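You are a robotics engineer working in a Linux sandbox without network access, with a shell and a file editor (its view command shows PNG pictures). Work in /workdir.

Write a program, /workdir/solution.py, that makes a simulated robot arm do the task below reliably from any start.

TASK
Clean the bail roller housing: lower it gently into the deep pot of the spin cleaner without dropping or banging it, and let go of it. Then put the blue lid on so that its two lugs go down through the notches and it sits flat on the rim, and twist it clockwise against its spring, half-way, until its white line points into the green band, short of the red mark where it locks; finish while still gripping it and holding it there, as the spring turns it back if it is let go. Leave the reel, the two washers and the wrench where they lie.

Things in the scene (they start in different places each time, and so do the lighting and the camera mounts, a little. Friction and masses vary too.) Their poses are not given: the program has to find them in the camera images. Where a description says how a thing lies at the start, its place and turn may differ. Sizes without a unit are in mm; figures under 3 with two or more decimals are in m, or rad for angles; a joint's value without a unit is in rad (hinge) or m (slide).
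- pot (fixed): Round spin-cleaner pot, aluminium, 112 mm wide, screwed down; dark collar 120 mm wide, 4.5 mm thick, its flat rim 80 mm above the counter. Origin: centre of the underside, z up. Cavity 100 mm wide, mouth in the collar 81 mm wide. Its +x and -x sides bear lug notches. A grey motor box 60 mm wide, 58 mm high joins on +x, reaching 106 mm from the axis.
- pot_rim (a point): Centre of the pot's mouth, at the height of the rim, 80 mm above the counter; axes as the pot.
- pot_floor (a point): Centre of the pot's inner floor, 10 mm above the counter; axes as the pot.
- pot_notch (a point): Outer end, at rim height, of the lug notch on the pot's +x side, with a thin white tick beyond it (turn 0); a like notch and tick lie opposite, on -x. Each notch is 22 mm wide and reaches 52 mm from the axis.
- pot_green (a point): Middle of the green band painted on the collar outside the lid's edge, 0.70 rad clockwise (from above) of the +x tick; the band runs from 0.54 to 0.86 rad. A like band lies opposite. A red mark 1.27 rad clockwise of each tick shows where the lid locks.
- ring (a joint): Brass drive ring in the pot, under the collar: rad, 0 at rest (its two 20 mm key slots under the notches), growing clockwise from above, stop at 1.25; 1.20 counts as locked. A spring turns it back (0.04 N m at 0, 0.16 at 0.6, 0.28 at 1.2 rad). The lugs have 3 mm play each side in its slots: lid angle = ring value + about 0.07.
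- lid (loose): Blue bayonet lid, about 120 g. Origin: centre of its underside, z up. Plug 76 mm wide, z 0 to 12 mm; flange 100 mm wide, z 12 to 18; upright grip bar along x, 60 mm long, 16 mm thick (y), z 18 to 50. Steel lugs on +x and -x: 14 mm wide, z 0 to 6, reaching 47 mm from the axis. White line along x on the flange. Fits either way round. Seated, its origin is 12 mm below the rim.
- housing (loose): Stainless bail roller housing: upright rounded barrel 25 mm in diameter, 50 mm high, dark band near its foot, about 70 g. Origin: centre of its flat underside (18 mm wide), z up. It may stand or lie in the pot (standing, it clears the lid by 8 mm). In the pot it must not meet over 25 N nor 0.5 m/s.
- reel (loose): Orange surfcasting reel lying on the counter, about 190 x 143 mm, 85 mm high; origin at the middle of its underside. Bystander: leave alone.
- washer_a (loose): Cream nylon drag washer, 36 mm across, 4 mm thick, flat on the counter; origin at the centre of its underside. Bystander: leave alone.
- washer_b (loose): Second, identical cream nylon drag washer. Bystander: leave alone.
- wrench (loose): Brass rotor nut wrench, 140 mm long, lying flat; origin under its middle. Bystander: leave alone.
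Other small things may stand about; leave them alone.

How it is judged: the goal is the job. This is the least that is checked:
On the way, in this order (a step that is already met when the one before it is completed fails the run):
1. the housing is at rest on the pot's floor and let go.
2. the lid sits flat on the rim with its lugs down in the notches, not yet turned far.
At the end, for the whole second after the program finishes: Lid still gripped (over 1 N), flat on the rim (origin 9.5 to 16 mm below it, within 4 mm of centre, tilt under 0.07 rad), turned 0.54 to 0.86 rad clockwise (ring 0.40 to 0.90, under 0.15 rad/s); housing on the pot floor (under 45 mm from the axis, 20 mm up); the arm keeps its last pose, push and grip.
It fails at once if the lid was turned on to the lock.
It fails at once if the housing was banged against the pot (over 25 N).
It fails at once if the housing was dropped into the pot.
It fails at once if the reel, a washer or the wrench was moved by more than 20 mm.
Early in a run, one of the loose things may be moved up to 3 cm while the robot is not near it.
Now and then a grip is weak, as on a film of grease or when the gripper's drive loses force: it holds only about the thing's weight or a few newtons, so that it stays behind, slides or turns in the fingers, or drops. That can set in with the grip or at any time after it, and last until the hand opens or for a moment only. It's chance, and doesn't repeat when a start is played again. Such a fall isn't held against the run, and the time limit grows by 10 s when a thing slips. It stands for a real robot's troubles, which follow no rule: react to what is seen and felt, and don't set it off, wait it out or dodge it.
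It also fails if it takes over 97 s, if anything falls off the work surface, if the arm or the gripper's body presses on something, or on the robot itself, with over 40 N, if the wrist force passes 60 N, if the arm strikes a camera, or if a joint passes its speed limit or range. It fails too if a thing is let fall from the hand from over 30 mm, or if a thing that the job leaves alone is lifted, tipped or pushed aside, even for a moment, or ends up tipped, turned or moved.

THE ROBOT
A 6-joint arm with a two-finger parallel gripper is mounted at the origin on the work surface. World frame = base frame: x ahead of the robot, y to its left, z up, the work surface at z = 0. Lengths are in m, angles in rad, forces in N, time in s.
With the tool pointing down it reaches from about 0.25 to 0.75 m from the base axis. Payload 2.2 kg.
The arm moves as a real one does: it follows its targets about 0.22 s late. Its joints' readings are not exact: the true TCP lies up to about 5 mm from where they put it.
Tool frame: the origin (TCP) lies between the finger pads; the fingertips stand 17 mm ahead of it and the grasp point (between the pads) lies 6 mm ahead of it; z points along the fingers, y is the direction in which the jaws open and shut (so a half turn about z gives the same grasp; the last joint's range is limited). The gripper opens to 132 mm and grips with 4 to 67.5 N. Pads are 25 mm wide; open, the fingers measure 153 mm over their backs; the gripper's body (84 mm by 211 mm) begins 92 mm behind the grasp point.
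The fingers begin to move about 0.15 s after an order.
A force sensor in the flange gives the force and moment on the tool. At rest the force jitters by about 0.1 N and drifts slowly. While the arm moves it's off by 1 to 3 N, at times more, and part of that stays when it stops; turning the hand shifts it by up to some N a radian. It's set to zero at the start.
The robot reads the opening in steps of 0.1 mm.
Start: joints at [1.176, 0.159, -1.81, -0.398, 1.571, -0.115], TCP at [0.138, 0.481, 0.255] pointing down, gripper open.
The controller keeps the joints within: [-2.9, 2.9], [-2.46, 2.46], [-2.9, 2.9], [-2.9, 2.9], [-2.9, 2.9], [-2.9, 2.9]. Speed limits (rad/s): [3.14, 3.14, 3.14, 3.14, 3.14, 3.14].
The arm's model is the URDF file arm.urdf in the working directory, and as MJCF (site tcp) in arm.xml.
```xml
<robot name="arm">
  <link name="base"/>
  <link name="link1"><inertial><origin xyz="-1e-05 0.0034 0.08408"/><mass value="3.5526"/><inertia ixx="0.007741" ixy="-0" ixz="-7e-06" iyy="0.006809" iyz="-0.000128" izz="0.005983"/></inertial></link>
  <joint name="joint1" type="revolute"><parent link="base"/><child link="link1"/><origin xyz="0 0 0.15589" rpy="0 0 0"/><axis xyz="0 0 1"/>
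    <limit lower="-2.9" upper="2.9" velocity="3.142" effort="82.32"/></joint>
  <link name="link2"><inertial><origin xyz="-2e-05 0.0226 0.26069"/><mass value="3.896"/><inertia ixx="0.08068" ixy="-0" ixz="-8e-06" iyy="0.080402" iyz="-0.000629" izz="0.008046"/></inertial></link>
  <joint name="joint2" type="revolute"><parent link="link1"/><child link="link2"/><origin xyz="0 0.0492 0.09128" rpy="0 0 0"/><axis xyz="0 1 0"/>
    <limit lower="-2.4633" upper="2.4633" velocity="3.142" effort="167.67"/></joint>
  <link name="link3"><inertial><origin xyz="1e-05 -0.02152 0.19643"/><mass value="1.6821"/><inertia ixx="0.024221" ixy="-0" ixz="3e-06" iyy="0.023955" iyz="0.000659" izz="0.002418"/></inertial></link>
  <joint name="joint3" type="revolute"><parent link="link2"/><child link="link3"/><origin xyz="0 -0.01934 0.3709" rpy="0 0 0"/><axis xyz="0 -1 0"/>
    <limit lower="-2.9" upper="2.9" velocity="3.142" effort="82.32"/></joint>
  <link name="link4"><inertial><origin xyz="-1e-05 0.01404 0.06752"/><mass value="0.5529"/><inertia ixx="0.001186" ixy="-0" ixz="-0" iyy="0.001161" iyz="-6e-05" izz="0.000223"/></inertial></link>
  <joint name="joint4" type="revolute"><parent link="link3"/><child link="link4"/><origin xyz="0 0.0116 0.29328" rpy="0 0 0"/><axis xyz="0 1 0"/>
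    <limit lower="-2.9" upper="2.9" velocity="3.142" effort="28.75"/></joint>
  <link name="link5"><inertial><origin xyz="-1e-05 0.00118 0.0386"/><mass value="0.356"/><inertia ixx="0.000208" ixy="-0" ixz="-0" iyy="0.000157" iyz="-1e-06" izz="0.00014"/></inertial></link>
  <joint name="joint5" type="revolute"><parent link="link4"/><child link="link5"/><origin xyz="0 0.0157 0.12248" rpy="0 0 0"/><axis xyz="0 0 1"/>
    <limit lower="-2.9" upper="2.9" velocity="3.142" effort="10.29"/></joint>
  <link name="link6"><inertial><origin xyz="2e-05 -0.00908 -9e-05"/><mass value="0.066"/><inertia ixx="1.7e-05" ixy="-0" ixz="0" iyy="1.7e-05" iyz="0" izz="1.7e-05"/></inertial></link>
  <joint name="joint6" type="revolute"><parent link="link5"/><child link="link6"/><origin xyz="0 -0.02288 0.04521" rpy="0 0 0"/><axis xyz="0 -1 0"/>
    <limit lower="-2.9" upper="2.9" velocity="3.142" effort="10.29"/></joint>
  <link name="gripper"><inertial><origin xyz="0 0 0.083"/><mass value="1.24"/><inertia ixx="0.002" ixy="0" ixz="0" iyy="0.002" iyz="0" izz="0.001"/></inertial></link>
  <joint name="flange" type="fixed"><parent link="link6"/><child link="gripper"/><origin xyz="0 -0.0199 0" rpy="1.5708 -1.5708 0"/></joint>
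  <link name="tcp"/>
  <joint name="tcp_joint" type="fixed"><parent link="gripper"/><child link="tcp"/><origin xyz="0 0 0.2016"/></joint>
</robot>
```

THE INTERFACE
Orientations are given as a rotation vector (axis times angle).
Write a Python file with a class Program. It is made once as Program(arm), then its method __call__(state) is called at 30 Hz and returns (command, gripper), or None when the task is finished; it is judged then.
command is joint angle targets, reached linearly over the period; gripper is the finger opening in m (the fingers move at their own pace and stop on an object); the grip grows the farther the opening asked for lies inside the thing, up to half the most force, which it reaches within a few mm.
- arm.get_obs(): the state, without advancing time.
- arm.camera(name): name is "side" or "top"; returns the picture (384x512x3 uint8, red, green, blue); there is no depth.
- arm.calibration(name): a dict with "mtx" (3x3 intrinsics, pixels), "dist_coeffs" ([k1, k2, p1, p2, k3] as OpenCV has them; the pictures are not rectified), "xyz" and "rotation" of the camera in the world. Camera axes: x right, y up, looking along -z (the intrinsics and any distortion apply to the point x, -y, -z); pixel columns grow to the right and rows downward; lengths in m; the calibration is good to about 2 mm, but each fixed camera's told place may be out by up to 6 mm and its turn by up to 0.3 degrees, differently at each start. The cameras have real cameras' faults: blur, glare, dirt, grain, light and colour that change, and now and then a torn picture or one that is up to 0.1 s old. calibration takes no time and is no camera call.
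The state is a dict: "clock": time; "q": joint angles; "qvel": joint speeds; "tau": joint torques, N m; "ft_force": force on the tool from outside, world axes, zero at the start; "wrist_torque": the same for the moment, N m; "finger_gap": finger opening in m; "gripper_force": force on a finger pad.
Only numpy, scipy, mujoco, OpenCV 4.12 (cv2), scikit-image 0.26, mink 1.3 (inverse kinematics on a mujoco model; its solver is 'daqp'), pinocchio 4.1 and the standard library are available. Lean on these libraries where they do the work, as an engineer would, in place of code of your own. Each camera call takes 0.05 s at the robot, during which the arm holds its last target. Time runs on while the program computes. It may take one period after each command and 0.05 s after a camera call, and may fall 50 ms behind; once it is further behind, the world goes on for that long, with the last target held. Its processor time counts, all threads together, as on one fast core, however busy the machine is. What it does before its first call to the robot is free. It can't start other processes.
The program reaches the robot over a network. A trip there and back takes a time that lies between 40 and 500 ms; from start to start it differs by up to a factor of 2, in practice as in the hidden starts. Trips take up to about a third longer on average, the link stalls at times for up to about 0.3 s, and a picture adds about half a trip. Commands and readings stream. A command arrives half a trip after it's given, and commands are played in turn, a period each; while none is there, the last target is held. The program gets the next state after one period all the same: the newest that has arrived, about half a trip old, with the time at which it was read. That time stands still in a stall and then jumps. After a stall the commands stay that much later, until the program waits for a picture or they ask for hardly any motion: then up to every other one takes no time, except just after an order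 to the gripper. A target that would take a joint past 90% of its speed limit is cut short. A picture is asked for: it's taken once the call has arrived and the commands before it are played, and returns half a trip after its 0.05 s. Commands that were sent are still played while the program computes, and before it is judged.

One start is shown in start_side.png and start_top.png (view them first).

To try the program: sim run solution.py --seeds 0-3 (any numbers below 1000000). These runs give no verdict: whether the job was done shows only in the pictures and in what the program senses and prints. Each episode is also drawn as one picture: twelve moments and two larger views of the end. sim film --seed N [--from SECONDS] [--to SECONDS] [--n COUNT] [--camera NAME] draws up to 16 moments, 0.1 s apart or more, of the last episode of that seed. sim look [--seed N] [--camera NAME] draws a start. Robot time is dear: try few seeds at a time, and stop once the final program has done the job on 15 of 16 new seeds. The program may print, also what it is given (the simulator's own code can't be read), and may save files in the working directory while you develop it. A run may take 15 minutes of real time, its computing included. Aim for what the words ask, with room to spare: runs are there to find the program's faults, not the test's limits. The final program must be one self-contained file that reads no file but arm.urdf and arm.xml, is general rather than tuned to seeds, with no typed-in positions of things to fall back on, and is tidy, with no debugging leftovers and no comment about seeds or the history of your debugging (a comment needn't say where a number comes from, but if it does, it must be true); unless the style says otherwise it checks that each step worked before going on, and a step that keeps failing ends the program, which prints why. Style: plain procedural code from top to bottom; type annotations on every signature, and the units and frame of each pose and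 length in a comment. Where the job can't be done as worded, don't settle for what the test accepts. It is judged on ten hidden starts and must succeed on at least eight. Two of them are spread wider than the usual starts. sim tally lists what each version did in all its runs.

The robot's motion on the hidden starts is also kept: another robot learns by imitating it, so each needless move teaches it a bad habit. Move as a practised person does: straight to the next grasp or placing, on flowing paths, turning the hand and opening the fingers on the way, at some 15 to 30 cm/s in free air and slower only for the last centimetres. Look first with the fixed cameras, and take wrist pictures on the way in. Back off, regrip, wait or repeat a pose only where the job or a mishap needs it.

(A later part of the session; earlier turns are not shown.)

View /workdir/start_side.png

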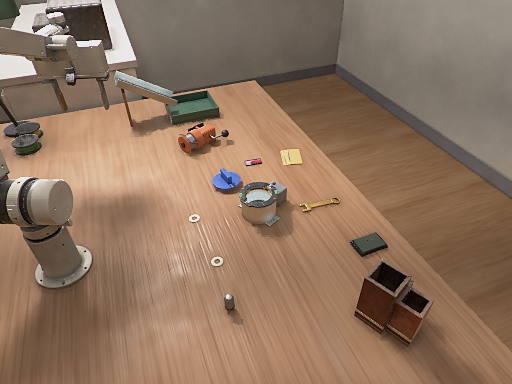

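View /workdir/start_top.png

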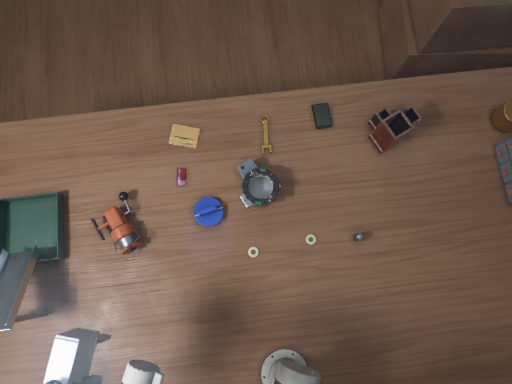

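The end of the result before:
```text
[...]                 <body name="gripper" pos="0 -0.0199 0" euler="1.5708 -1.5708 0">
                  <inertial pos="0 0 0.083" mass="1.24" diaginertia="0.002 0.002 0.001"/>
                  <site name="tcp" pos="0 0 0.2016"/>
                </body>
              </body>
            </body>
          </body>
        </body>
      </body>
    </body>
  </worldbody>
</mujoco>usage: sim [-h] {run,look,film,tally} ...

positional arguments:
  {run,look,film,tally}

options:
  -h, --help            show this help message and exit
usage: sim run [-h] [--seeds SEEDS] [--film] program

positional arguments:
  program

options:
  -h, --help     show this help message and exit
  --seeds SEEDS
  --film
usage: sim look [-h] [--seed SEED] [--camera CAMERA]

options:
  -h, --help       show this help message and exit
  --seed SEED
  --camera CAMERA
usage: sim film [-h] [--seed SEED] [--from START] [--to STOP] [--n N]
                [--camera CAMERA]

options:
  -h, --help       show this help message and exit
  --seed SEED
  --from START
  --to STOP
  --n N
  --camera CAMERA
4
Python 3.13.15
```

```bash
cd /workdir; for s in 0 1; do sim look --seed $s; done; sim look --seed 2 --camera top; ls -la pics; sim tally
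```

```text
picture: /workdir/pics/look_1.png
picture: /workdir/pics/look_2.png
picture: /workdir/pics/look_3.png
total 880
drwxr-xr-x 2 agent agent   4096 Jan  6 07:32 .
drwxr-xr-x 3 agent agent   4096 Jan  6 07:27 ..
-rw-r--r-- 1 agent agent 270826 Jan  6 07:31 look_1.png
-rw-r--r-- 1 agent agent 274160 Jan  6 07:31 look_2.png
-rw-r--r-- 1 agent agent 342555 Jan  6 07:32 look_3.png
no runs yet
```

View /workdir/pics/look_1.png

View /workdir/pics/look_3.png

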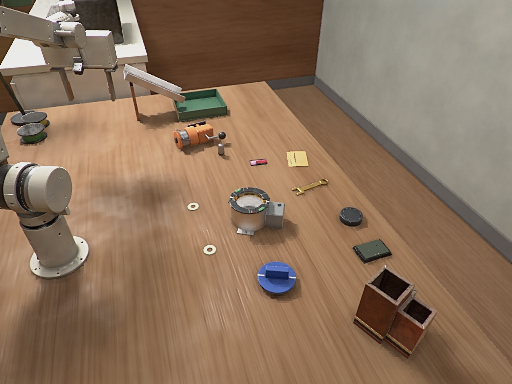

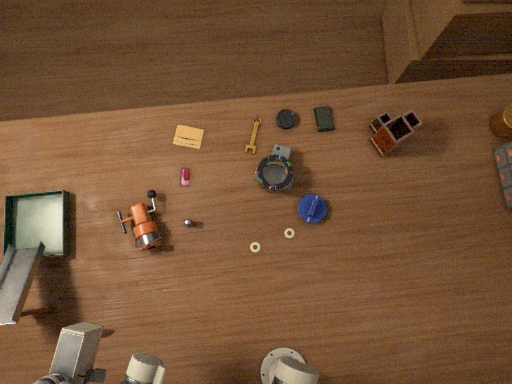

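```bash
cd /workdir; mkdir -p data dev; cat > dev/grab.py <<'E'
import pickle, time, os, glob
import numpy as np
class Program:
    def __init__(s, arm):
        s.arm=arm; s.n=0
    def __call__(s, st):
        a=s.arm
        d={'st':st,'cal':{c:a.calibration(c) for c in('side','top')},'side':[],'top':[]}
        for i in range(2):
            for c in('top','side'):
                t=a.get_obs()['clock']; d[c].append(a.camera(c)); print(c,t,a.get_obs()['clock'])
        n=len(glob.glob('/workdir/data/g*.pkl'))
        pickle.dump(d,open(f'/workdir/data/g{n:02d}.pkl','wb'))
        if n==0: print(d['cal'],st)
        return None
E
time sim run dev/grab.py --seeds 0-11; ls data
```

```text
seed 0: ran (2.2 s)
  peaks (forces smoothed over 0.04 s; joint_speed as a share of its limit): {'wrist_N': 0.02, 'joint_speed': 0.0}
  printed:
    top 0.0 0.1667
    side 0.1667 0.4083
    top 0.4083 0.625
    side 0.625 0.8333
    {'side': {'mtx': array([[369.11466667,   0.        , 255.5       ],
           [  0.        , 369.11466667, 191.5       ],
           [  0.        ,   0.        ,   1.        ]]), 'dist_coeffs': array([-0.,  0.,  0.,  0.,  0.]), 'xyz': array([ 0.29406264, -0.8162419 ,  0.79291504]), 'rotation': array([ 0.87973263, -0.14820831, -0.29594415])}, 'top': {'mtx': array([[369.616     ,   0.        , 258.42266667],
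           [  0.        , 369.728     , 193.20133333],
           [  0.        ,   0.        ,   1.        ]]), 'dist_coeffs': array([ 5.900e-03, -4.444e-02, -1.500e-04, -7.000e-05,  3.001e-02]), 'xyz': array([0.33449264, 0.02362194, 1.24870896]), 'rotation': array([ 0.15921131, -0.15976434, -1.59037918])}} {'clock': 0.0, 'q': array([ 1.17639189,  0.15945521, -1.81063062, -0.3971274 ,  1.57079816,
           -0.11462085]), 'qvel': array([ 5.98460016e-04, -3.11806075e-04, -1.38836550e-03, -2.41329023e-04,
           -7.46563936e-04,  7.18434571e-05]), 'tau': array([ 1.43882773e-02, -2.28574852e+01,  1.17538327e+01, -2.99669193e+00,
            3.96159473e-04,  7.09615120e-03]), 'ft_force': array([0., 0., 0.]), 'wrist_torque': array([-8.75871274e-05, -1.23237886e-03,  7.45478791e-04]), 'gripper_force': 0.0, 'finger_gap': 0.1323}
seed 1: ran (2.15 s)
  peaks (forces smoothed over 0.04 s; joint_speed as a share of its limit): {'wrist_N': 0.02, 'joint_speed': 0.0}
  printed:
    top 0.0 0.1583
    side 0.1583 0.375
    top 0.375 0.575
    side 0.575 0.8
seed 2: ran (2.41 s)
  peaks (forces smoothed over 0.04 s; joint_speed as a share of its limit): {'wrist_N': 0.02, 'joint_speed': 0.0}
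  printed:
    top 0.0 0.1917
    side 0.1917 0.4667
    top 0.4667 0.75
    side 0.75 1.0333
seed 3: ran (2.03 s)
  peaks (forces smoothed over 0.04 s; joint_speed as a share of its limit): {'wrist_N': 0.02, 'joint_speed': 0.0}
  printed:
    top 0.0 0.1333
    side 0.1333 0.3083
    top 0.3083 0.4917
    side 0.4917 0.6833
seed 4: ran (2.27 s)
  peaks (forces smoothed over 0.04 s; joint_speed as a share of its limit): {'wrist_N': 0.02, 'joint_speed': 0.0}
  printed:
    top 0.0 0.175
    side 0.175 0.4083
    top 0.4083 0.6667
    side 0.6667 0.9083
seed 5: ran (2.3 s)
  peaks (forces smoothed over 0.04 s; joint_speed as a share of its limit): {'wrist_N': 0.02, 'joint_speed': 0.0}
  printed:
    top 0.0 0.1167
    side 0.1167 0.5167
    top 0.5167 0.725
    side 0.725 0.95
seed 6: ran (2.08 s)
  peaks (forces smoothed over 0.04 s; joint_speed as a share of its limit): {'wrist_N': 0.02, 'joint_speed': 0.0}
  printed:
    top 0.0 0.1417
    side 0.1417 0.375
    top 0.375 0.5583
    side 0.5583 0.7417
seed 7: ran (2.02 s)
  peaks (forces smoothed over 0.04 s; joint_speed as a share of its limit): {'wrist_N': 0.02, 'joint_speed': 0.0}
  printed:
    top 0.0 0.1333
    side 0.1333 0.3083
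    top 0.3083 0.4833
    side 0.4833 0.675
seed 8: ran (2.08 s)
  peaks (forces smoothed over 0.04 s; joint_speed as a share of its limit): {'wrist_N': 0.02, 'joint_speed': 0.0}
  printed:
    top 0.0 0.1417
    side 0.1417 0.3417
    top 0.3417 0.5417
    side 0.5417 0.7333
seed 9: ran (2.32 s)
  peaks (forces smoothed over 0.04 s; joint_speed as a share of its limit): {'wrist_N': 0.02, 'joint_speed': 0.0}
  printed:
    top 0.0 0.1833
    side 0.1833 0.4083
    top 0.4083 0.6833
    side 0.6833 0.9583
seed 10: ran (2.04 s)
  peaks (forces smoothed over 0.04 s; joint_speed as a share of its limit): {'wrist_N': 0.02, 'joint_speed': 0.0}
  printed:
    top 0.0 0.1333
    side 0.1333 0.3167
    top 0.3167 0.5
    side 0.5 0.7
seed 11: ran (2.25 s)
  peaks (forces smoothed over 0.04 s; joint_speed as a share of its limit): {'wrist_N': 0.02, 'joint_speed': 0.0}
  printed:
    top 0.0 0.1667
    side 0.1667 0.4083
    top 0.4083 0.6417
    side 0.6417 0.875
12 run
g00.pkl
g01.pkl
g02.pkl
g03.pkl
g04.pkl
g05.pkl
g06.pkl
g07.pkl
g08.pkl
g09.pkl
g10.pkl
g11.pkl

real	0m34.776s
user	0m0.048s
sys	0m0.004s
```

```bash
cd /workdir; cat > dev/sheet.py <<'E'
import pickle,glob,cv2,numpy as np
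D=[pickle.load(open(f,'rb')) for f in sorted(glob.glob('data/g*.pkl'))]
for c in('top','side'):
    ims=[d[c][0] for d in D]
    s=np.vstack([np.hstack(ims[i:i+3]) for i in range(0,12,3)])
    cv2.imwrite(f'pics/s_{c}.png',s[...,::-1])
for d in D: print({c:(d['cal'][c]['xyz'].round(3),d['cal'][c]['rotation'].round(3)) for c in d['cal']}, d['st']['q'].round(2))
E
python dev/sheet.py
```

View /workdir/pics/s_top.png

View /workdir/pics/s_side.png

```text
{'side': (array([ 0.294, -0.816,  0.793]), array([ 0.88 , -0.148, -0.296])), 'top': (array([0.334, 0.024, 1.249]), array([ 0.159, -0.16 , -1.59 ]))} [ 1.18  0.16 -1.81 -0.4   1.57 -0.11]
{'side': (array([ 0.29 , -0.798,  0.831]), array([ 0.845, -0.156, -0.318])), 'top': (array([0.327, 0.05 , 1.277]), array([ 0.154, -0.175, -1.67 ]))} [ 1.18  0.16 -1.81 -0.4   1.57 -0.11]
{'side': (array([ 0.293, -0.802,  0.808]), array([ 0.87 , -0.13 , -0.329])), 'top': (array([0.316, 0.034, 1.27 ]), array([ 0.168, -0.162, -1.605]))} [ 1.18  0.16 -1.81 -0.4   1.57 -0.11]
{'side': (array([ 0.274, -0.792,  0.794]), array([ 0.871, -0.157, -0.31 ])), 'top': (array([0.341, 0.034, 1.276]), array([ 0.144, -0.132, -1.544]))} [ 1.18  0.16 -1.81 -0.4   1.57 -0.11]
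{'side': (array([ 0.309, -0.83 ,  0.823]), array([ 0.866, -0.12 , -0.26 ])), 'top': (array([0.319, 0.022, 1.271]), array([ 0.171, -0.159, -1.477]))} [ 1.18  0.16 -1.81 -0.4   1.57 -0.11]
{'side': (array([ 0.294, -0.814,  0.806]), array([ 0.882, -0.154, -0.261])), 'top': (array([0.355, 0.019, 1.263]), array([ 0.146, -0.147, -1.555]))} [ 1.18  0.16 -1.81 -0.4   1.57 -0.11]
{'side': (array([ 0.276, -0.804,  0.812]), array([ 0.885, -0.137, -0.336])), 'top': (array([0.328, 0.045, 1.26 ]), array([ 0.143, -0.169, -1.58 ]))} [ 1.18  0.16 -1.81 -0.4   1.57 -0.11]
{'side': (array([ 0.276, -0.82 ,  0.813]), array([ 0.873, -0.125, -0.322])), 'top': (array([0.315, 0.025, 1.253]), array([ 0.171, -0.163, -1.457]))} [ 1.18  0.16 -1.81 -0.4   1.57 -0.11]
{'side': (array([ 0.308, -0.814,  0.832]), array([ 0.866, -0.133, -0.289])), 'top': (array([0.347, 0.042, 1.267]), array([ 0.124, -0.168, -1.54 ]))} [ 1.18  0.16 -1.81 -0.4   1.57 -0.11]
{'side': (array([ 0.307, -0.8  ,  0.816]), array([ 0.864, -0.147, -0.276])), 'top': (array([0.327, 0.033, 1.274]), array([ 0.166, -0.166, -1.61 ]))} [ 1.18  0.16 -1.81 -0.4   1.57 -0.11]
{'side': (array([ 0.309, -0.796,  0.831]), array([ 0.854, -0.146, -0.269])), 'top': (array([0.354, 0.026, 1.279]), array([ 0.123, -0.135, -1.54 ]))} [ 1.18  0.16 -1.81 -0.4   1.57 -0.11]
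{'side': (array([ 0.301, -0.818,  0.835]), array([ 0.865, -0.121, -0.268])), 'top': (array([0.324, 0.026, 1.28 ]), array([ 0.162, -0.151, -1.505]))} [ 1.18  0.16 -1.81 -0.4   1.57 -0.11]
```

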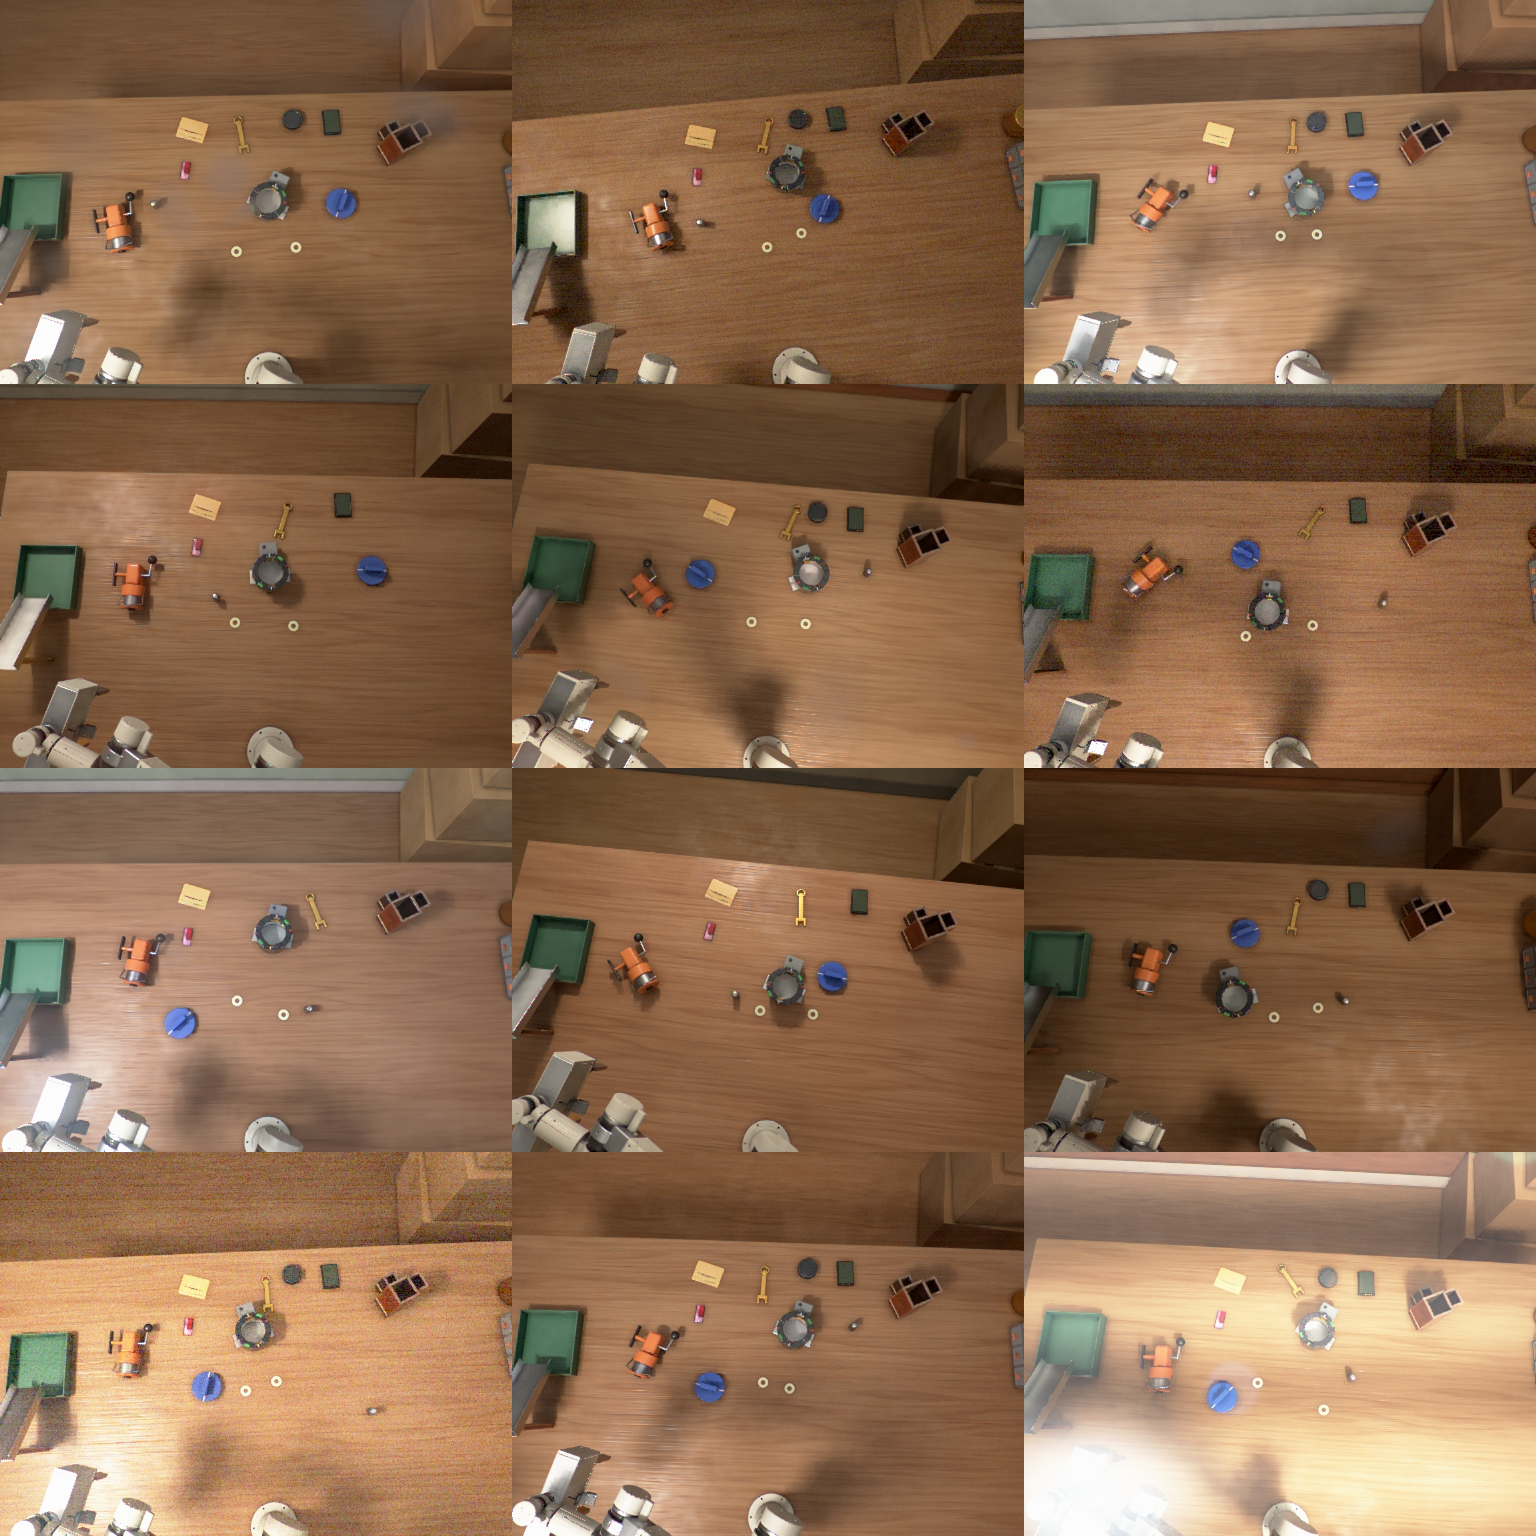

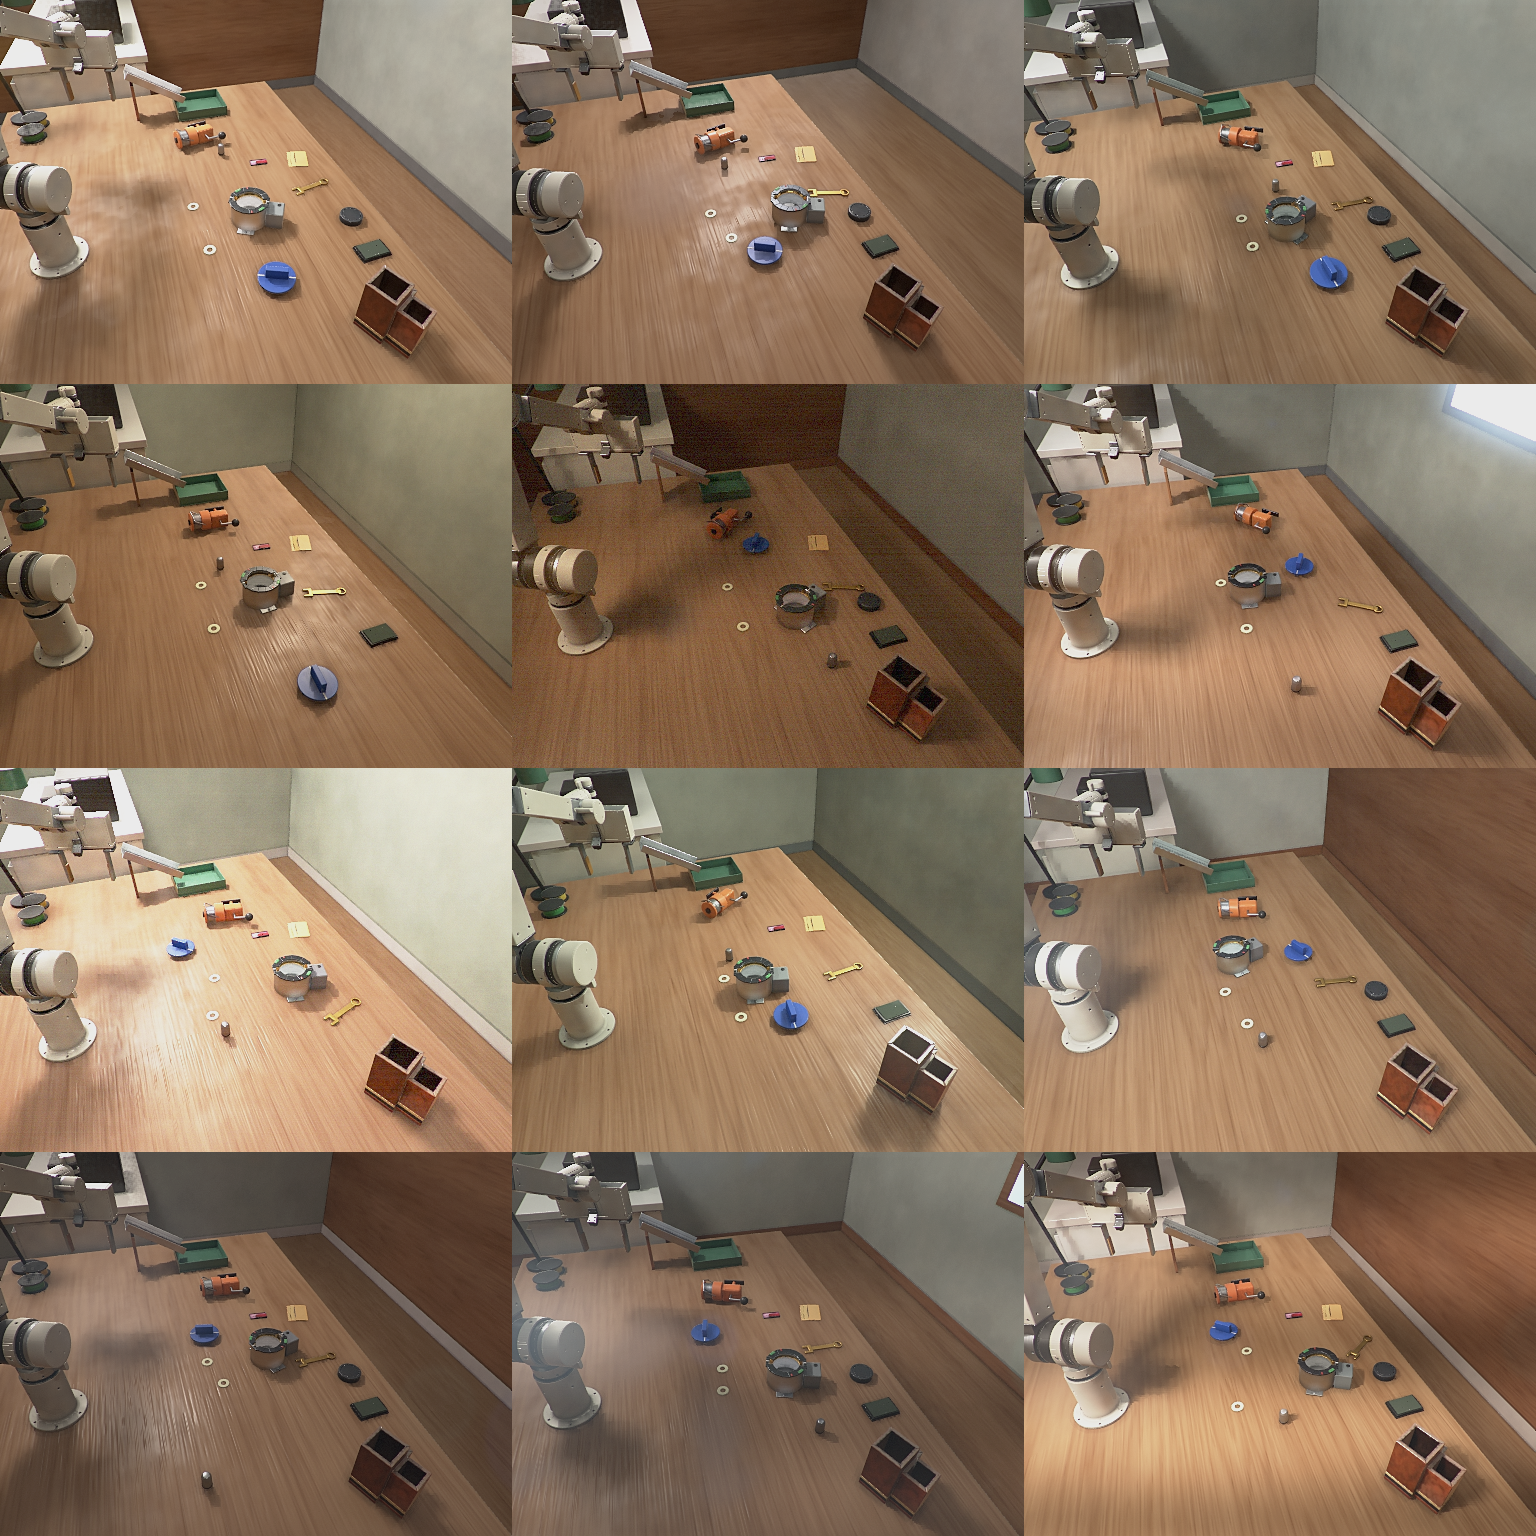

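```bash
cd /workdir; cat > dev/zoom.py <<'E'
import pickle,glob,cv2,numpy as np
D=[pickle.load(open(f,'rb')) for f in sorted(glob.glob('data/g*.pkl'))]
P={0:dict(top=[(268,200),(341,203),(155,203)],side=[(250,208),(277,277),(221,149)]),
7:dict(top=[(273,218),(320,208),(224,227)],side=[(243,208),(279,248),(217,187)]),
11:dict(top=[(293,178),(198,244),(327,223)],side=[(295,216),(200,179),(260,263)]),
4:dict(top=[(298,188),(188,190),(356,186)],side=[(284,218),(244,160),(320,276)])}
rows=[]
for s,p in P.items():
    r=[]
    for c in('top','side'):
        im=np.mean(D[s][c],0).astype(np.uint8)
        for (u,v),h in zip(p[c],(36,24,14)):
            r.append(cv2.resize(im[v-h:v+h,u-h:u+h],(330,330),interpolation=cv2.INTER_CUBIC))
    rows.append(np.hstack(r))
cv2.imwrite('pics/z.png',np.vstack(rows)[...,::-1])
E
python dev/zoom.py
```

View /workdir/pics/z.png

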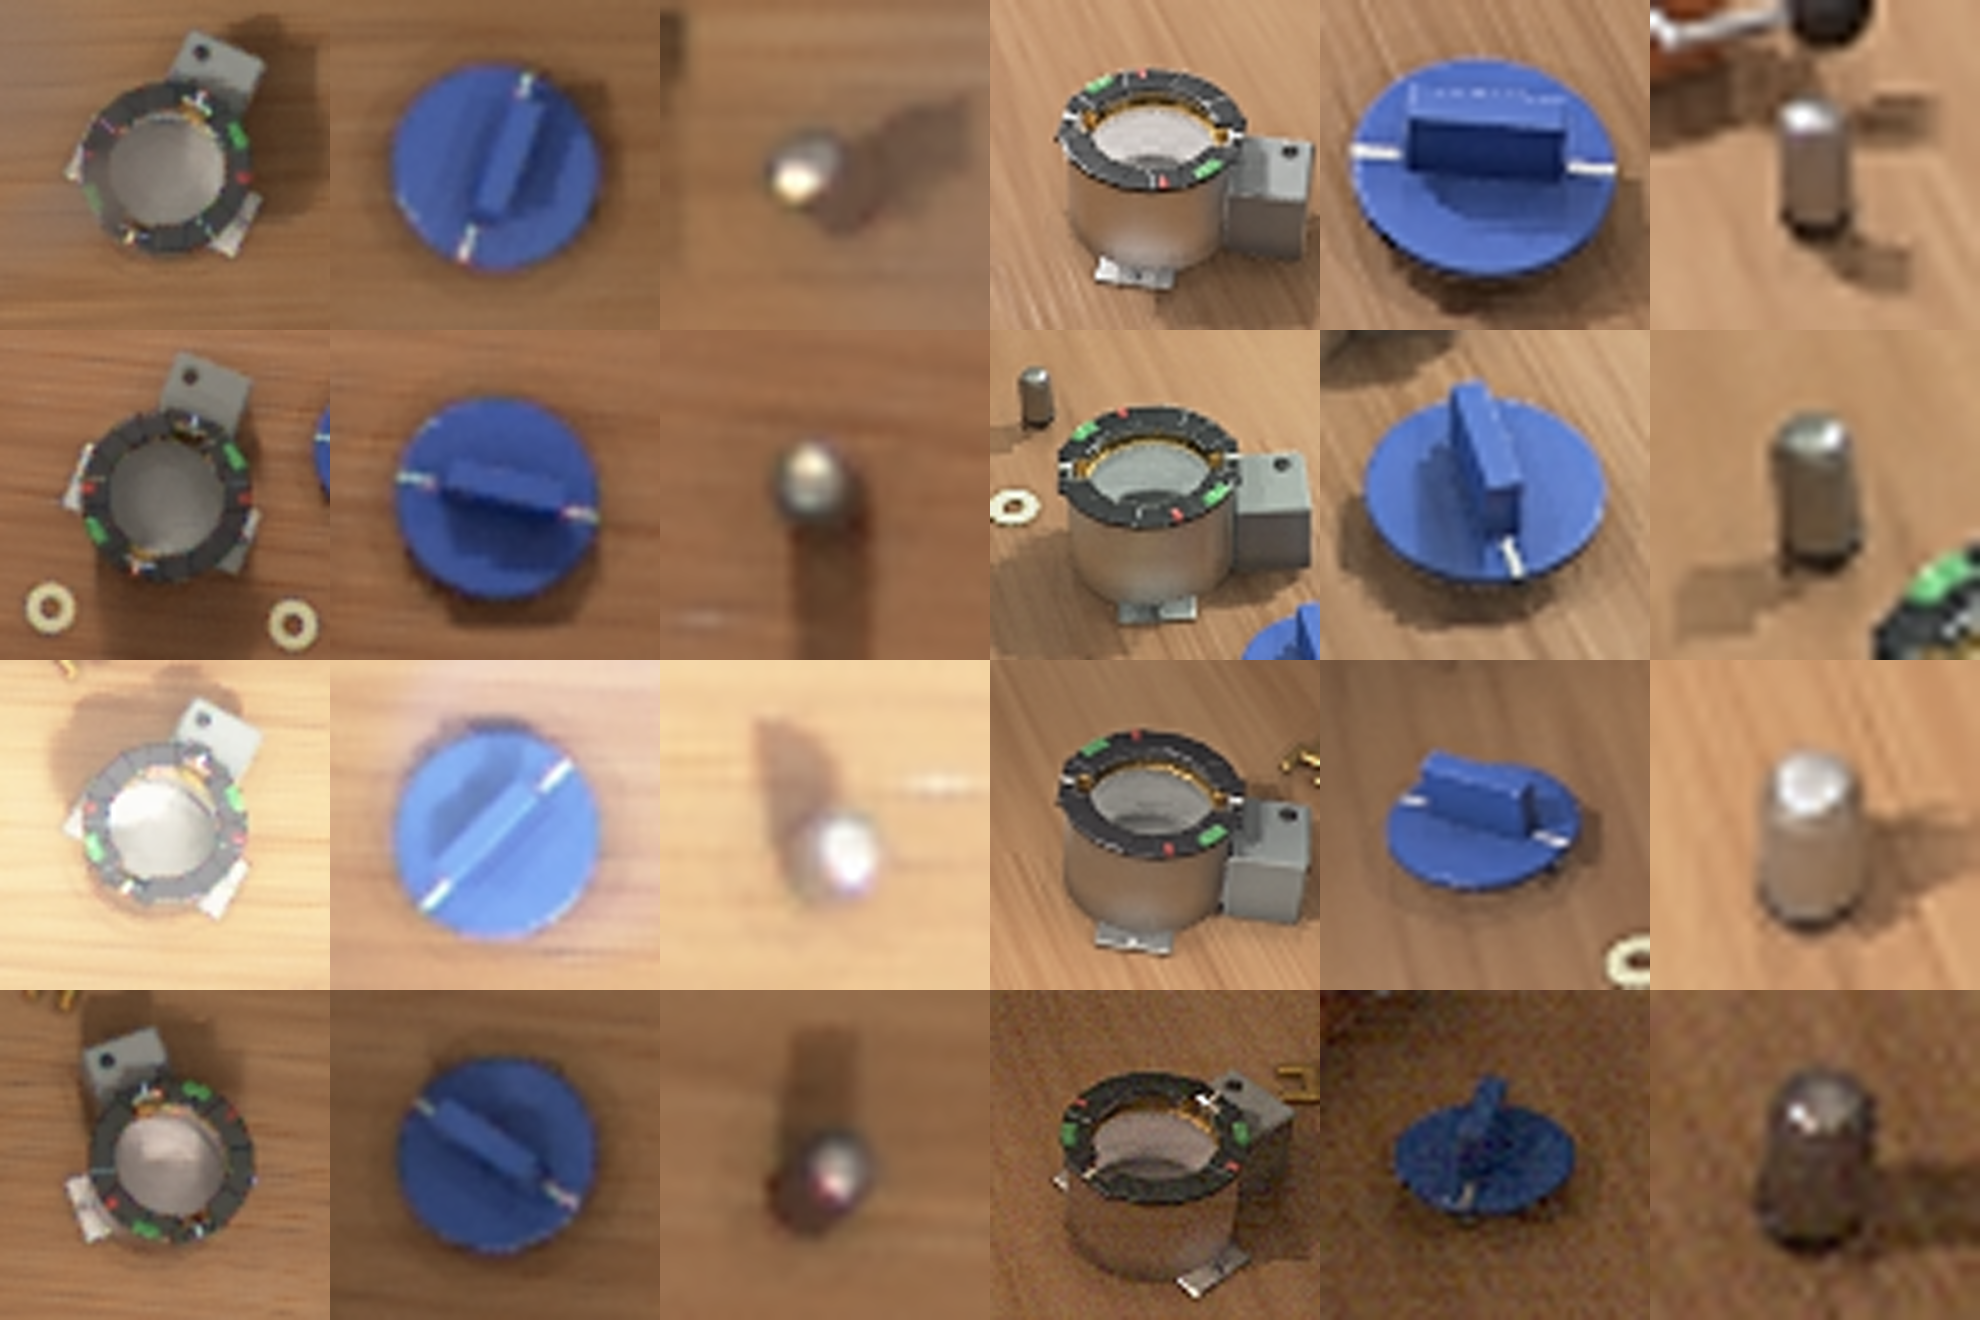

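```bash
cd /workdir; cat > dev/feat.py <<'E'
import pickle,glob,cv2,numpy as np
from scipy.spatial.transform import Rotation as Ro
D=[pickle.load(open(f,'rb')) for f in sorted(glob.glob('data/g*.pkl'))]
def proj(cal,X):
    p=(X-cal['xyz'])@Ro.from_rotvec(cal['rotation']).as_matrix()*[1,-1,-1]
    return cv2.projectPoints(p.reshape(-1,3),np.zeros(3),np.zeros(3),cal['mtx'],cal['dist_coeffs'])[0].reshape(X.shape[:-1]+(2,)).astype(np.float32)
xs=np.arange(.8,.2,-.003); ys=np.arange(.55,-.5,-.003)
X,Y=np.meshgrid(xs,ys,indexing='ij')
rows=[]
for i in (0,1,4,5,6,9,10,11):
    d=D[i];r=[]
    for c in('top','side'):
        im=d[c][0].astype(np.float32)
        im=cv2.GaussianBlur(im,(0,0),.8)
        L=np.log(im+8)
        g=L[...,2]-L[...,0]
        bg=cv2.medianBlur(np.clip(g*100+160,0,255).astype(np.uint8),31)/100-1.6
        f=np.clip((g-bg)/.7*200+50,0,255).astype(np.uint8)
        m=proj(d['cal'][c],np.dstack([X,Y,X*0+.045]))
        r+=[cv2.remap(d[c][0],m,None,1),cv2.cvtColor(cv2.remap(f,m,None,1),8)]
    rows.append(np.hstack(r))
cv2.imwrite('pics/z.png',np.vstack(rows)[...,::-1])
E
python dev/feat.py
```

View /workdir/pics/z.png

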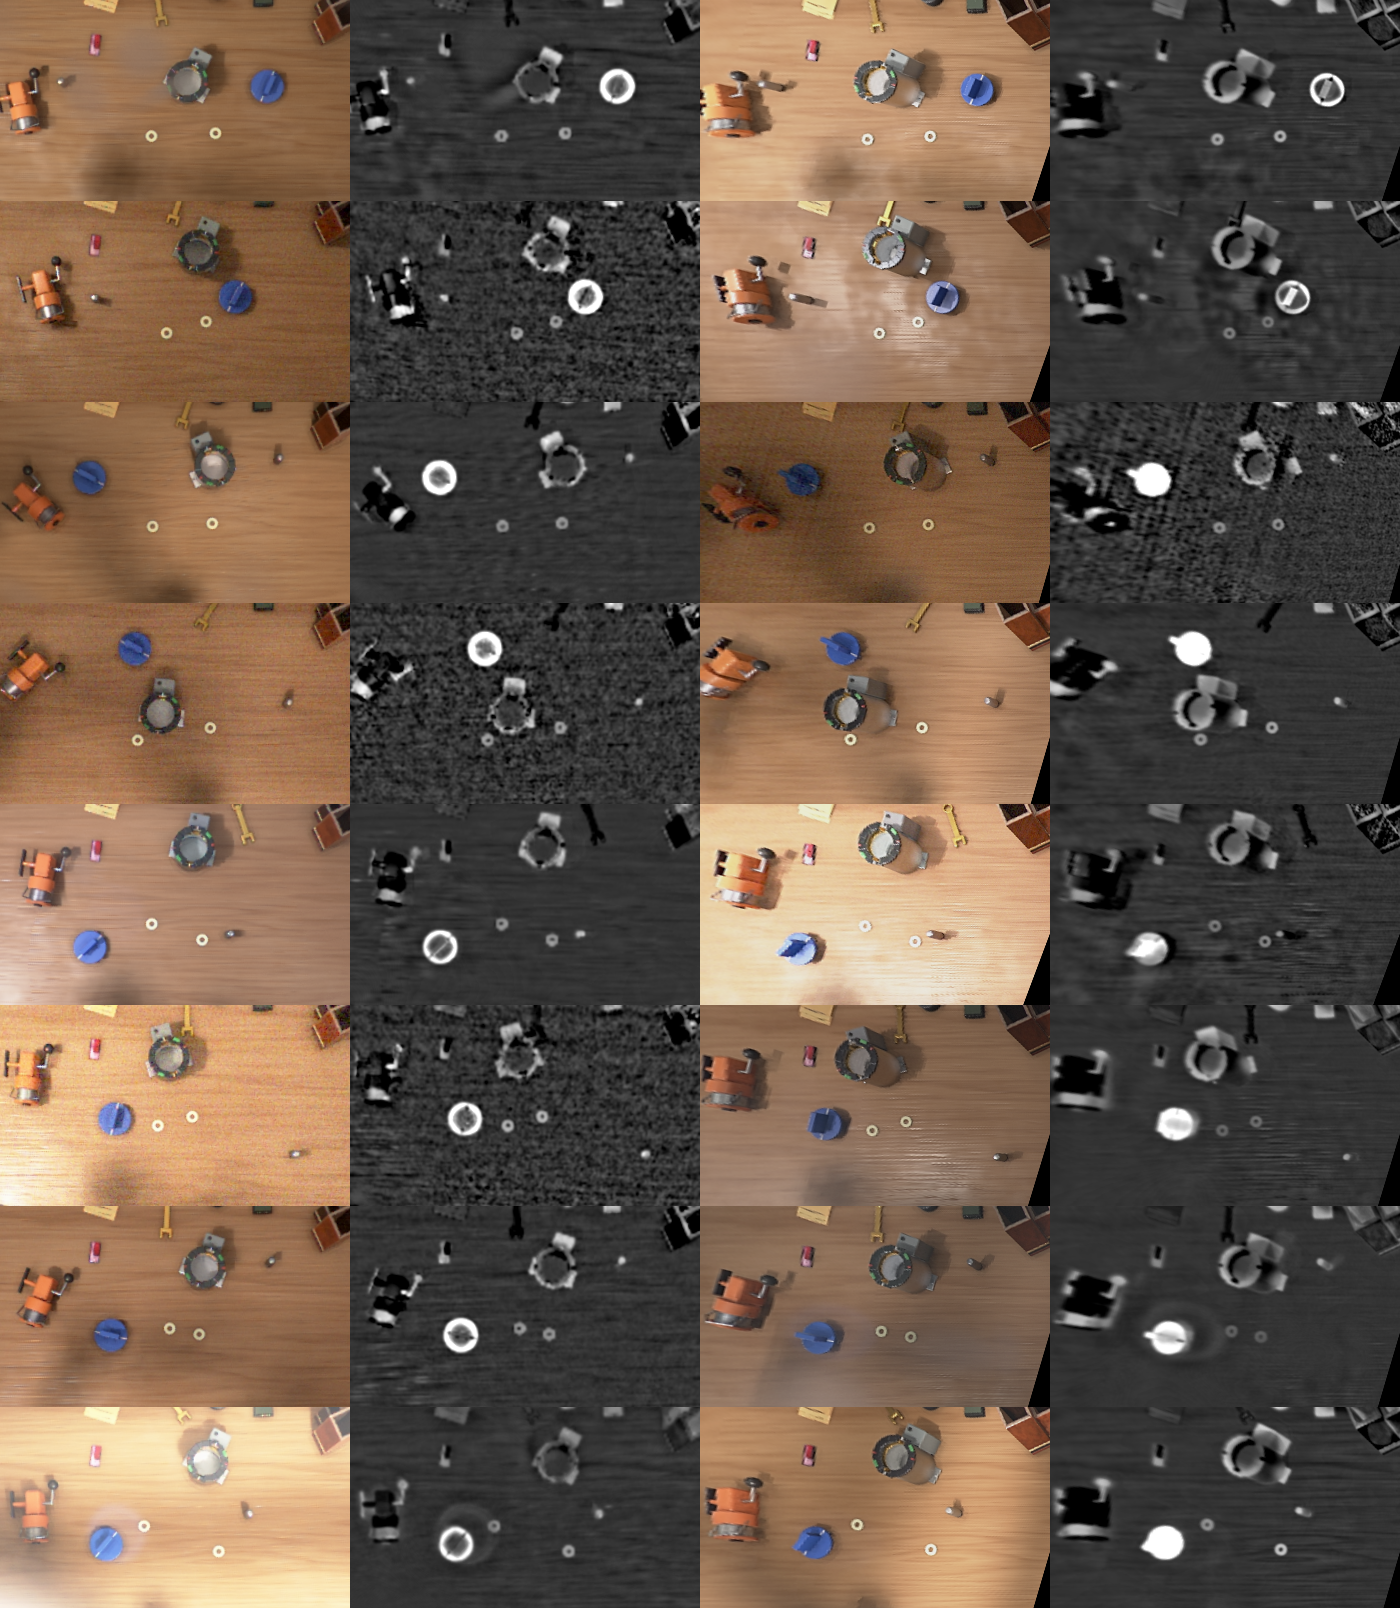

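```bash
cd /workdir; cat > dev/per.py <<'E'
from typing import Callable, NamedTuple
import cv2
import numpy as np
from scipy import ndimage
from scipy.spatial import ConvexHull
from scipy.spatial.transform import Rotation
cv2.setNumThreads(1)
Array = np.ndarray
RIM_Z=.080
LUM, GREY, GREEN, RED = range(4)

class View(NamedTuple):
    feat: Array
    cal: dict

def make_view(pictures, cal):
    rgb = np.mean(pictures, axis=0, dtype=np.float32)
    r, g, b = cv2.split(np.log(cv2.GaussianBlur(rgb, (0, 0), 0.6) + 12))
    return View(cv2.merge([(r+g+b)/3, b - r, g - (r+b)/2, r-g]), cal)

def project(cal, points):
    p = (points - cal['xyz']) @ Rotation.from_rotvec(cal['rotation']).as_matrix()
    x, y = -p[..., 0] / p[..., 2], p[..., 1] / p[..., 2]
    k1, k2, p1, p2, k3 = cal['dist_coeffs']
    r2 = x*x + y*y
    k = 1 + r2*(k1 + r2*(k2 + r2*k3))
    xd = x*k + 2*p1*x*y + p2*(r2 + 2*x*x)
    yd = y*k + 2*p2*x*y + p1*(r2 + 2*y*y)
    m = cal['mtx']
    return np.stack([m[0,0]*xd + m[0,2], m[1,1]*yd + m[1,2]], -1)

def sample(view, points):
    uv = project(view.cal, points).astype(np.float32)
    flat = uv.reshape(-1, uv.shape[-2], 2)
    return cv2.remap(view.feat, flat, None, cv2.INTER_LINEAR, borderMode=cv2.BORDER_REPLICATE).reshape(*uv.shape[:-1], -1)

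def circle(r, z, angles):
    return np.stack([r*np.cos(angles), r*np.sin(angles), np.full_like(angles, z)], -1)
TURN=np.linspace(0,2*np.pi,48,endpoint=False)
CELL=.003
GRID=np.stack(np.meshgrid(np.arange(.14,.86,CELL),np.arange(-.62,.62,CELL),[0.],indexing='ij'),-1)[:,:,0]
def plan(view,z): return sample(view, GRID+[0,0,z])
def ring_mean(img,r0,r1):
    n=int(r1/CELL)+1
    r=np.hypot(*np.mgrid[-n:n+1,-n:n+1])*CELL
    k=((r>=r0)&(r<=r1)).astype(np.float32)
    return cv2.filter2D(img,-1,k/k.sum())
def peaks(score,n):
    i=np.argwhere(score==ndimage.maximum_filter(score,9))
    i=i[np.argsort(-score[tuple(i.T)])[:n]]
    return GRID[tuple(i.T)]

def climb(score, start, span):
    best=np.array(start,float)
    step=.002
    n=int(np.ceil(span/step))
    for _ in range(3):
        g=np.mgrid[-n:n+1,-n:n+1,0:1].reshape(3,-1).T*step+best
        s=score(g); best=g[np.argmax(s)]
        step/=3;n=3
    return best,float(s.max())

def outline(view, centre, rings, n=48, gap=.0025):
    """pairs of points just inside and outside of the silhouette of a body of revolution"""
    ray=centre+[0,0,np.mean([z for _,z in rings])]-view.cal['xyz']; ray/=np.linalg.norm(ray)
    a=np.cross(ray,[1.,0,0]);a/=np.linalg.norm(a); b=np.cross(ray,a)
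    pts=np.vstack([circle(r,z,np.linspace(0,2*np.pi,360,endpoint=False)) for r,z in rings])
    t=np.linspace(0,2*np.pi,n,endpoint=False)
    normal=np.outer(np.cos(t),a)+np.outer(np.sin(t),b)
    edge=pts[np.argmax(normal@pts.T,1)]
    return edge,normal

def step_across(view, centres, edge, normal, gap=.0025):
    return sample(view,centres[:,None]+edge-gap*normal)-sample(view,centres[:,None]+edge+gap*normal)

def soft(x,s): return np.tanh(x/s)

def rough_pot(views):
    s=0
    for v in views:
        f=plan(v,RIM_Z)
        col=ring_mean(f,.044,.057); out=ring_mean(f,.064,.075); ins=ring_mean(f,.02,.037)
        s=s+np.clip(col[...,GREY]-out[...,GREY],-1,.3)+np.clip(np.minimum(out[...,LUM],ins[...,LUM])-col[...,LUM],-.1,.4)
    return peaks(s,4)

def fit_pot(view, guess, span=.012):
    radial=circle(1,0,TURN)
    def score(c):
        o=step_across(view,c,circle(.060,RIM_Z,TURN)-np.outer(near,[0,0,.0045]),radial,.003)
        i=step_across(view,c,circle(.0405,RIM_Z,TURN),-radial,.003)
        return (soft(o[...,GREY]-.5*o[...,LUM],.6).mean(1)+soft(-i[...,LUM],.6).mean(1))
    near=(radial@(view.cal['xyz']-guess)>0)*1.
    return climb(score,guess,span)

def pot_turn(view, centre):
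    a=np.radians(np.arange(360.))
    f=sample(view,centre+np.stack([circle(r,RIM_Z,a) for r in (.053,.055,.057)])).mean(0)
    f=f[:180]+f[180:]; a=a[:180]
    def bump(at,half):
        d=np.abs((a-at+np.pi/2)%np.pi-np.pi/2)
        k=np.clip((half-d)/.06+.5,0,1); w=np.clip((half+.15-d)/.06+.5,0,1)
        return k-w*k.sum()/w.sum()
    def corr(x,k): return np.fft.irfft(np.fft.rfft(x)*np.conj(np.fft.rfft(k)),180)/np.linalg.norm(k)
    return corr(-f[:,RED]+f[:,LUM]*.5,bump(-.70,.16))+corr(f[:,RED]+f[:,LUM]*.3,bump(-1.27,.05))+.5*corr(f[:,LUM],bump(0,.04))

LID=[(.05,.018),(.05,.012),(.038,0.)]
def rough_lid(views):
    s=0
    for v in views:
        f=plan(v,.018)[...,GREY]
        s=s+ring_mean(f,0,.046)-ring_mean(f,.056,.07)
    return peaks(s,1)[0]
def fit_lid(view,guess,span=.012):
    e,n=outline(view,guess,LID,72)
    return climb(lambda c:soft(step_across(view,c,e,n)[...,GREY],.8).mean(1),guess,span)
def lid_turn(view,centre):
    a=np.radians(np.arange(360.))
    f=sample(view,centre+np.stack([circle(r,.018,a) for r in (.035,.038,.041,.044,.047)])).mean(0)
    w=f[:,LUM]-.3*f[:,GREY]
    w=w-np.maximum(np.roll(w,9),np.roll(w,-9))
    w=ndimage.gaussian_filter1d(np.maximum(w,0),1.5,mode='wrap')
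    return w[:180]+w[180:]

HOUSING=[(.009,0.),(.0125,.004),(.0125,.045),(.009,.05)]
def rough_housing(views):
    s=[]
    for v in views:
        f=plan(v,.047)[...,GREY]
        s.append(ring_mean(f,0,.009)-ring_mean(f,.016,.026))
    s[1]=ndimage.maximum_filter(s[1],7)
    return peaks(s[0]+np.minimum(s[1],.15),16)
E
cat > dev/t1.py <<'E'
import sys,time;sys.path.insert(0,'dev')
from per import *
import pickle,glob
np.set_printoptions(precision=1,suppress=True,linewidth=200)
D=[pickle.load(open(f,'rb')) for f in sorted(glob.glob('data/g*.pkl'))]
for n,d in enumerate(D):
  for k in (0,1):
    t=time.process_time()
    V=[make_view([d[c][k]],d['cal'][c]) for c in('top','side')]
    c=rough_pot(V); f=[[fit_pot(v,g) for v in V] for g in c]
    sc=[a[1]+b[1] for a,b in f]; p=f[int(np.argmax(sc))]
    pt=[np.argmax(pot_turn(v,q[0])) for v,q in zip(V,p)]
    g=rough_lid(V); l=[fit_lid(v,g) for v in V]
    lt=[np.argmax(lid_turn(v,q[0])) for v,q in zip(V,l)]
    print(n,'pot',p[0][0][:2]*1e3,(p[1][0]-p[0][0])[:2]*1e3,np.array(sc)*10,np.array(pt),'lid',l[0][0][:2]*1e3,(l[1][0]-l[0][0])[:2]*1e3,np.array(lt),round(l[0][1],2),round(l[1][1],2),round(time.process_time()-t,2))
E
python dev/t1.py
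```

```text
0 pot [551.7 -10. ] [-5.6 -4.7] [16.1  6.9  4.9  4.9] [152 152] lid [ 547.2 -257.6] [-6.2 -1.3] [157 157] 0.63 0.78 0.37
0 pot [551.7 -10. ] [-5.6 -4.7] [16.2  6.8  4.9  4.9] [153 152] lid [ 547.2 -257.6] [-6.2 -1.3] [157 157] 0.63 0.78 0.37
1 pot [642.4 -41.6] [ -2.4 -11.3] [14.1  6.3  5.1  6.5] [156 157] lid [ 518.  -159.8] [2.7 6.7] [152 153] 0.67 0.58 0.33
1 pot [642.7 -40.9] [ -2.7 -12. ] [13.7  6.1  5.8  4.1] [156 157] lid [ 518.  -159.3] [2.7 6.2] [152 153] 0.68 0.58 0.35
2 pot [555.6 -43.8] [  5.1 -14.4] [11.4  3.8  4.7  4.1] [26 26] lid [ 598.9 -246.9] [  6.7 -12.4] [92 91] 0.61 0.78 0.39
2 pot [555.6 -43.8] [  5.1 -14.4] [11.4  3.9  4.7  4. ] [26 26] lid [ 598.9 -246.9] [  6.7 -12.4] [92 91] 0.6 0.78 0.34
3 pot [574.7   8.1] [-12.9 -15.8] [11.2  4.5  4.9  5.2] [ 4 41] lid [ 599.9 -345.3] [0.2 4.7] [89 89] 0.64 0.57 0.33
3 pot [574.7   8.1] [-12.9 -15.8] [11.2  4.5  4.9  5.3] [ 4 41] lid [ 599.9 -345.1] [0.2 4.4] [88 89] 0.63 0.57 0.32
4 pot [603.2 -89.3] [-0.7 -8.2] [17.3  5.5  3.6  3. ] [24 25] lid [580.9 289.1] [-2.4 -3.8] [62 63] 0.64 0.7 0.35
4 pot [603.2 -89.3] [-1.3 -8.2] [17.1  5.6  3.2  4.3] [24 25] lid [580.9 289.1] [-2.4 -3.8] [62 63] 0.64 0.7 0.33
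5 pot [467.8  68.2] [6.2 6.9] [22.5  5.   4.9  3.5] [173 173] lid [671.6 149.7] [7.3 8.2] [61 60] 0.65 0.69 0.33
5 pot [467.3  68.4] [6.7 6.7] [22.7  4.8  4.   5.6] [174 173] lid [671.6 149.7] [7.3 8.2] [61 60] 0.64 0.69 0.34
6 pot [663.9 -28. ] [0.  3.6] [15.9  5.5  2.9  3.8] [167 168] lid [373.6 286.4] [-3.6  7.6] [135 138] 0.53 0.37 0.34
6 pot [663.9 -28. ] [0.2 3.3] [16.3  5.4  2.8  4. ] [167 168] lid [373.6 286.4] [-3.6  8.2] [135 138] 0.53 0.46 0.39
7 pot [496.6  -9.9] [-2.4  4. ] [15.9  4.6  5.   3.8] [164 164] lid [ 557.2 -167.3] [-2.9  5.3] [84 84] 0.68 0.71 0.34
7 pot [496.3  -9.9] [-2.2  4. ] [15.9  4.6  5.4  3.8] [164 164] lid [ 557.2 -167.3] [-2.9  5.3] [84 84] 0.68 0.71 0.32
8 pot [447.4 163.8] [-1.3 -6.4] [19.9  4.3  6.3  6. ] [16 17] lid [680.6 144. ] [-2.7 -3.8] [114 114] 0.63 0.65 0.33
8 pot [447.4 163.8] [-1.3 -6.4] [19.8  4.3  2.8  6.6] [16 16] lid [680.6 144. ] [-2.7 -3.8] [114 114] 0.64 0.65 0.32
9 pot [636.1  43.4] [-11.8  -0.7] [15.6  4.3  4.8  4.4] [16 16] lid [462.7 210.3] [-13.1   3.3] [167 166] 0.55 0.49 0.32
9 pot [636.3  43.2] [-12.   -0.4] [15.8  5.1  4.6  4.3] [16 16] lid [462.9 210.3] [-13.3   3.3] [167 166] 0.57 0.49 0.32
10 pot [611.1 -59.8] [-3.8  5.8] [15.6  4.3  3.8  2.6] [160 160] lid [415.7 222.9] [-6.  10.2] [77 76] 0.62 0.48 0.34
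10 pot [611.6 -60. ] [-4.2  6. ] [15.6  4.3  3.8  4.2] [160 160] lid [415.7 222.9] [-6.  10.2] [77 76] 0.62 0.48 0.33
11 pot [631.3 -67.4] [8.7 3.3] [13.6  3.8  3.   5.3] [154 153] lid [390.8 238.1] [7.3 6.9] [139 140] 0.46 0.64 0.33
11 pot [631.6 -67.4] [8.4 3.6] [13.6  3.6  3.7  3.6] [154 153] lid [390.8 238.1] [7.3 6.9] [139 140] 0.41 0.64 0.31
```

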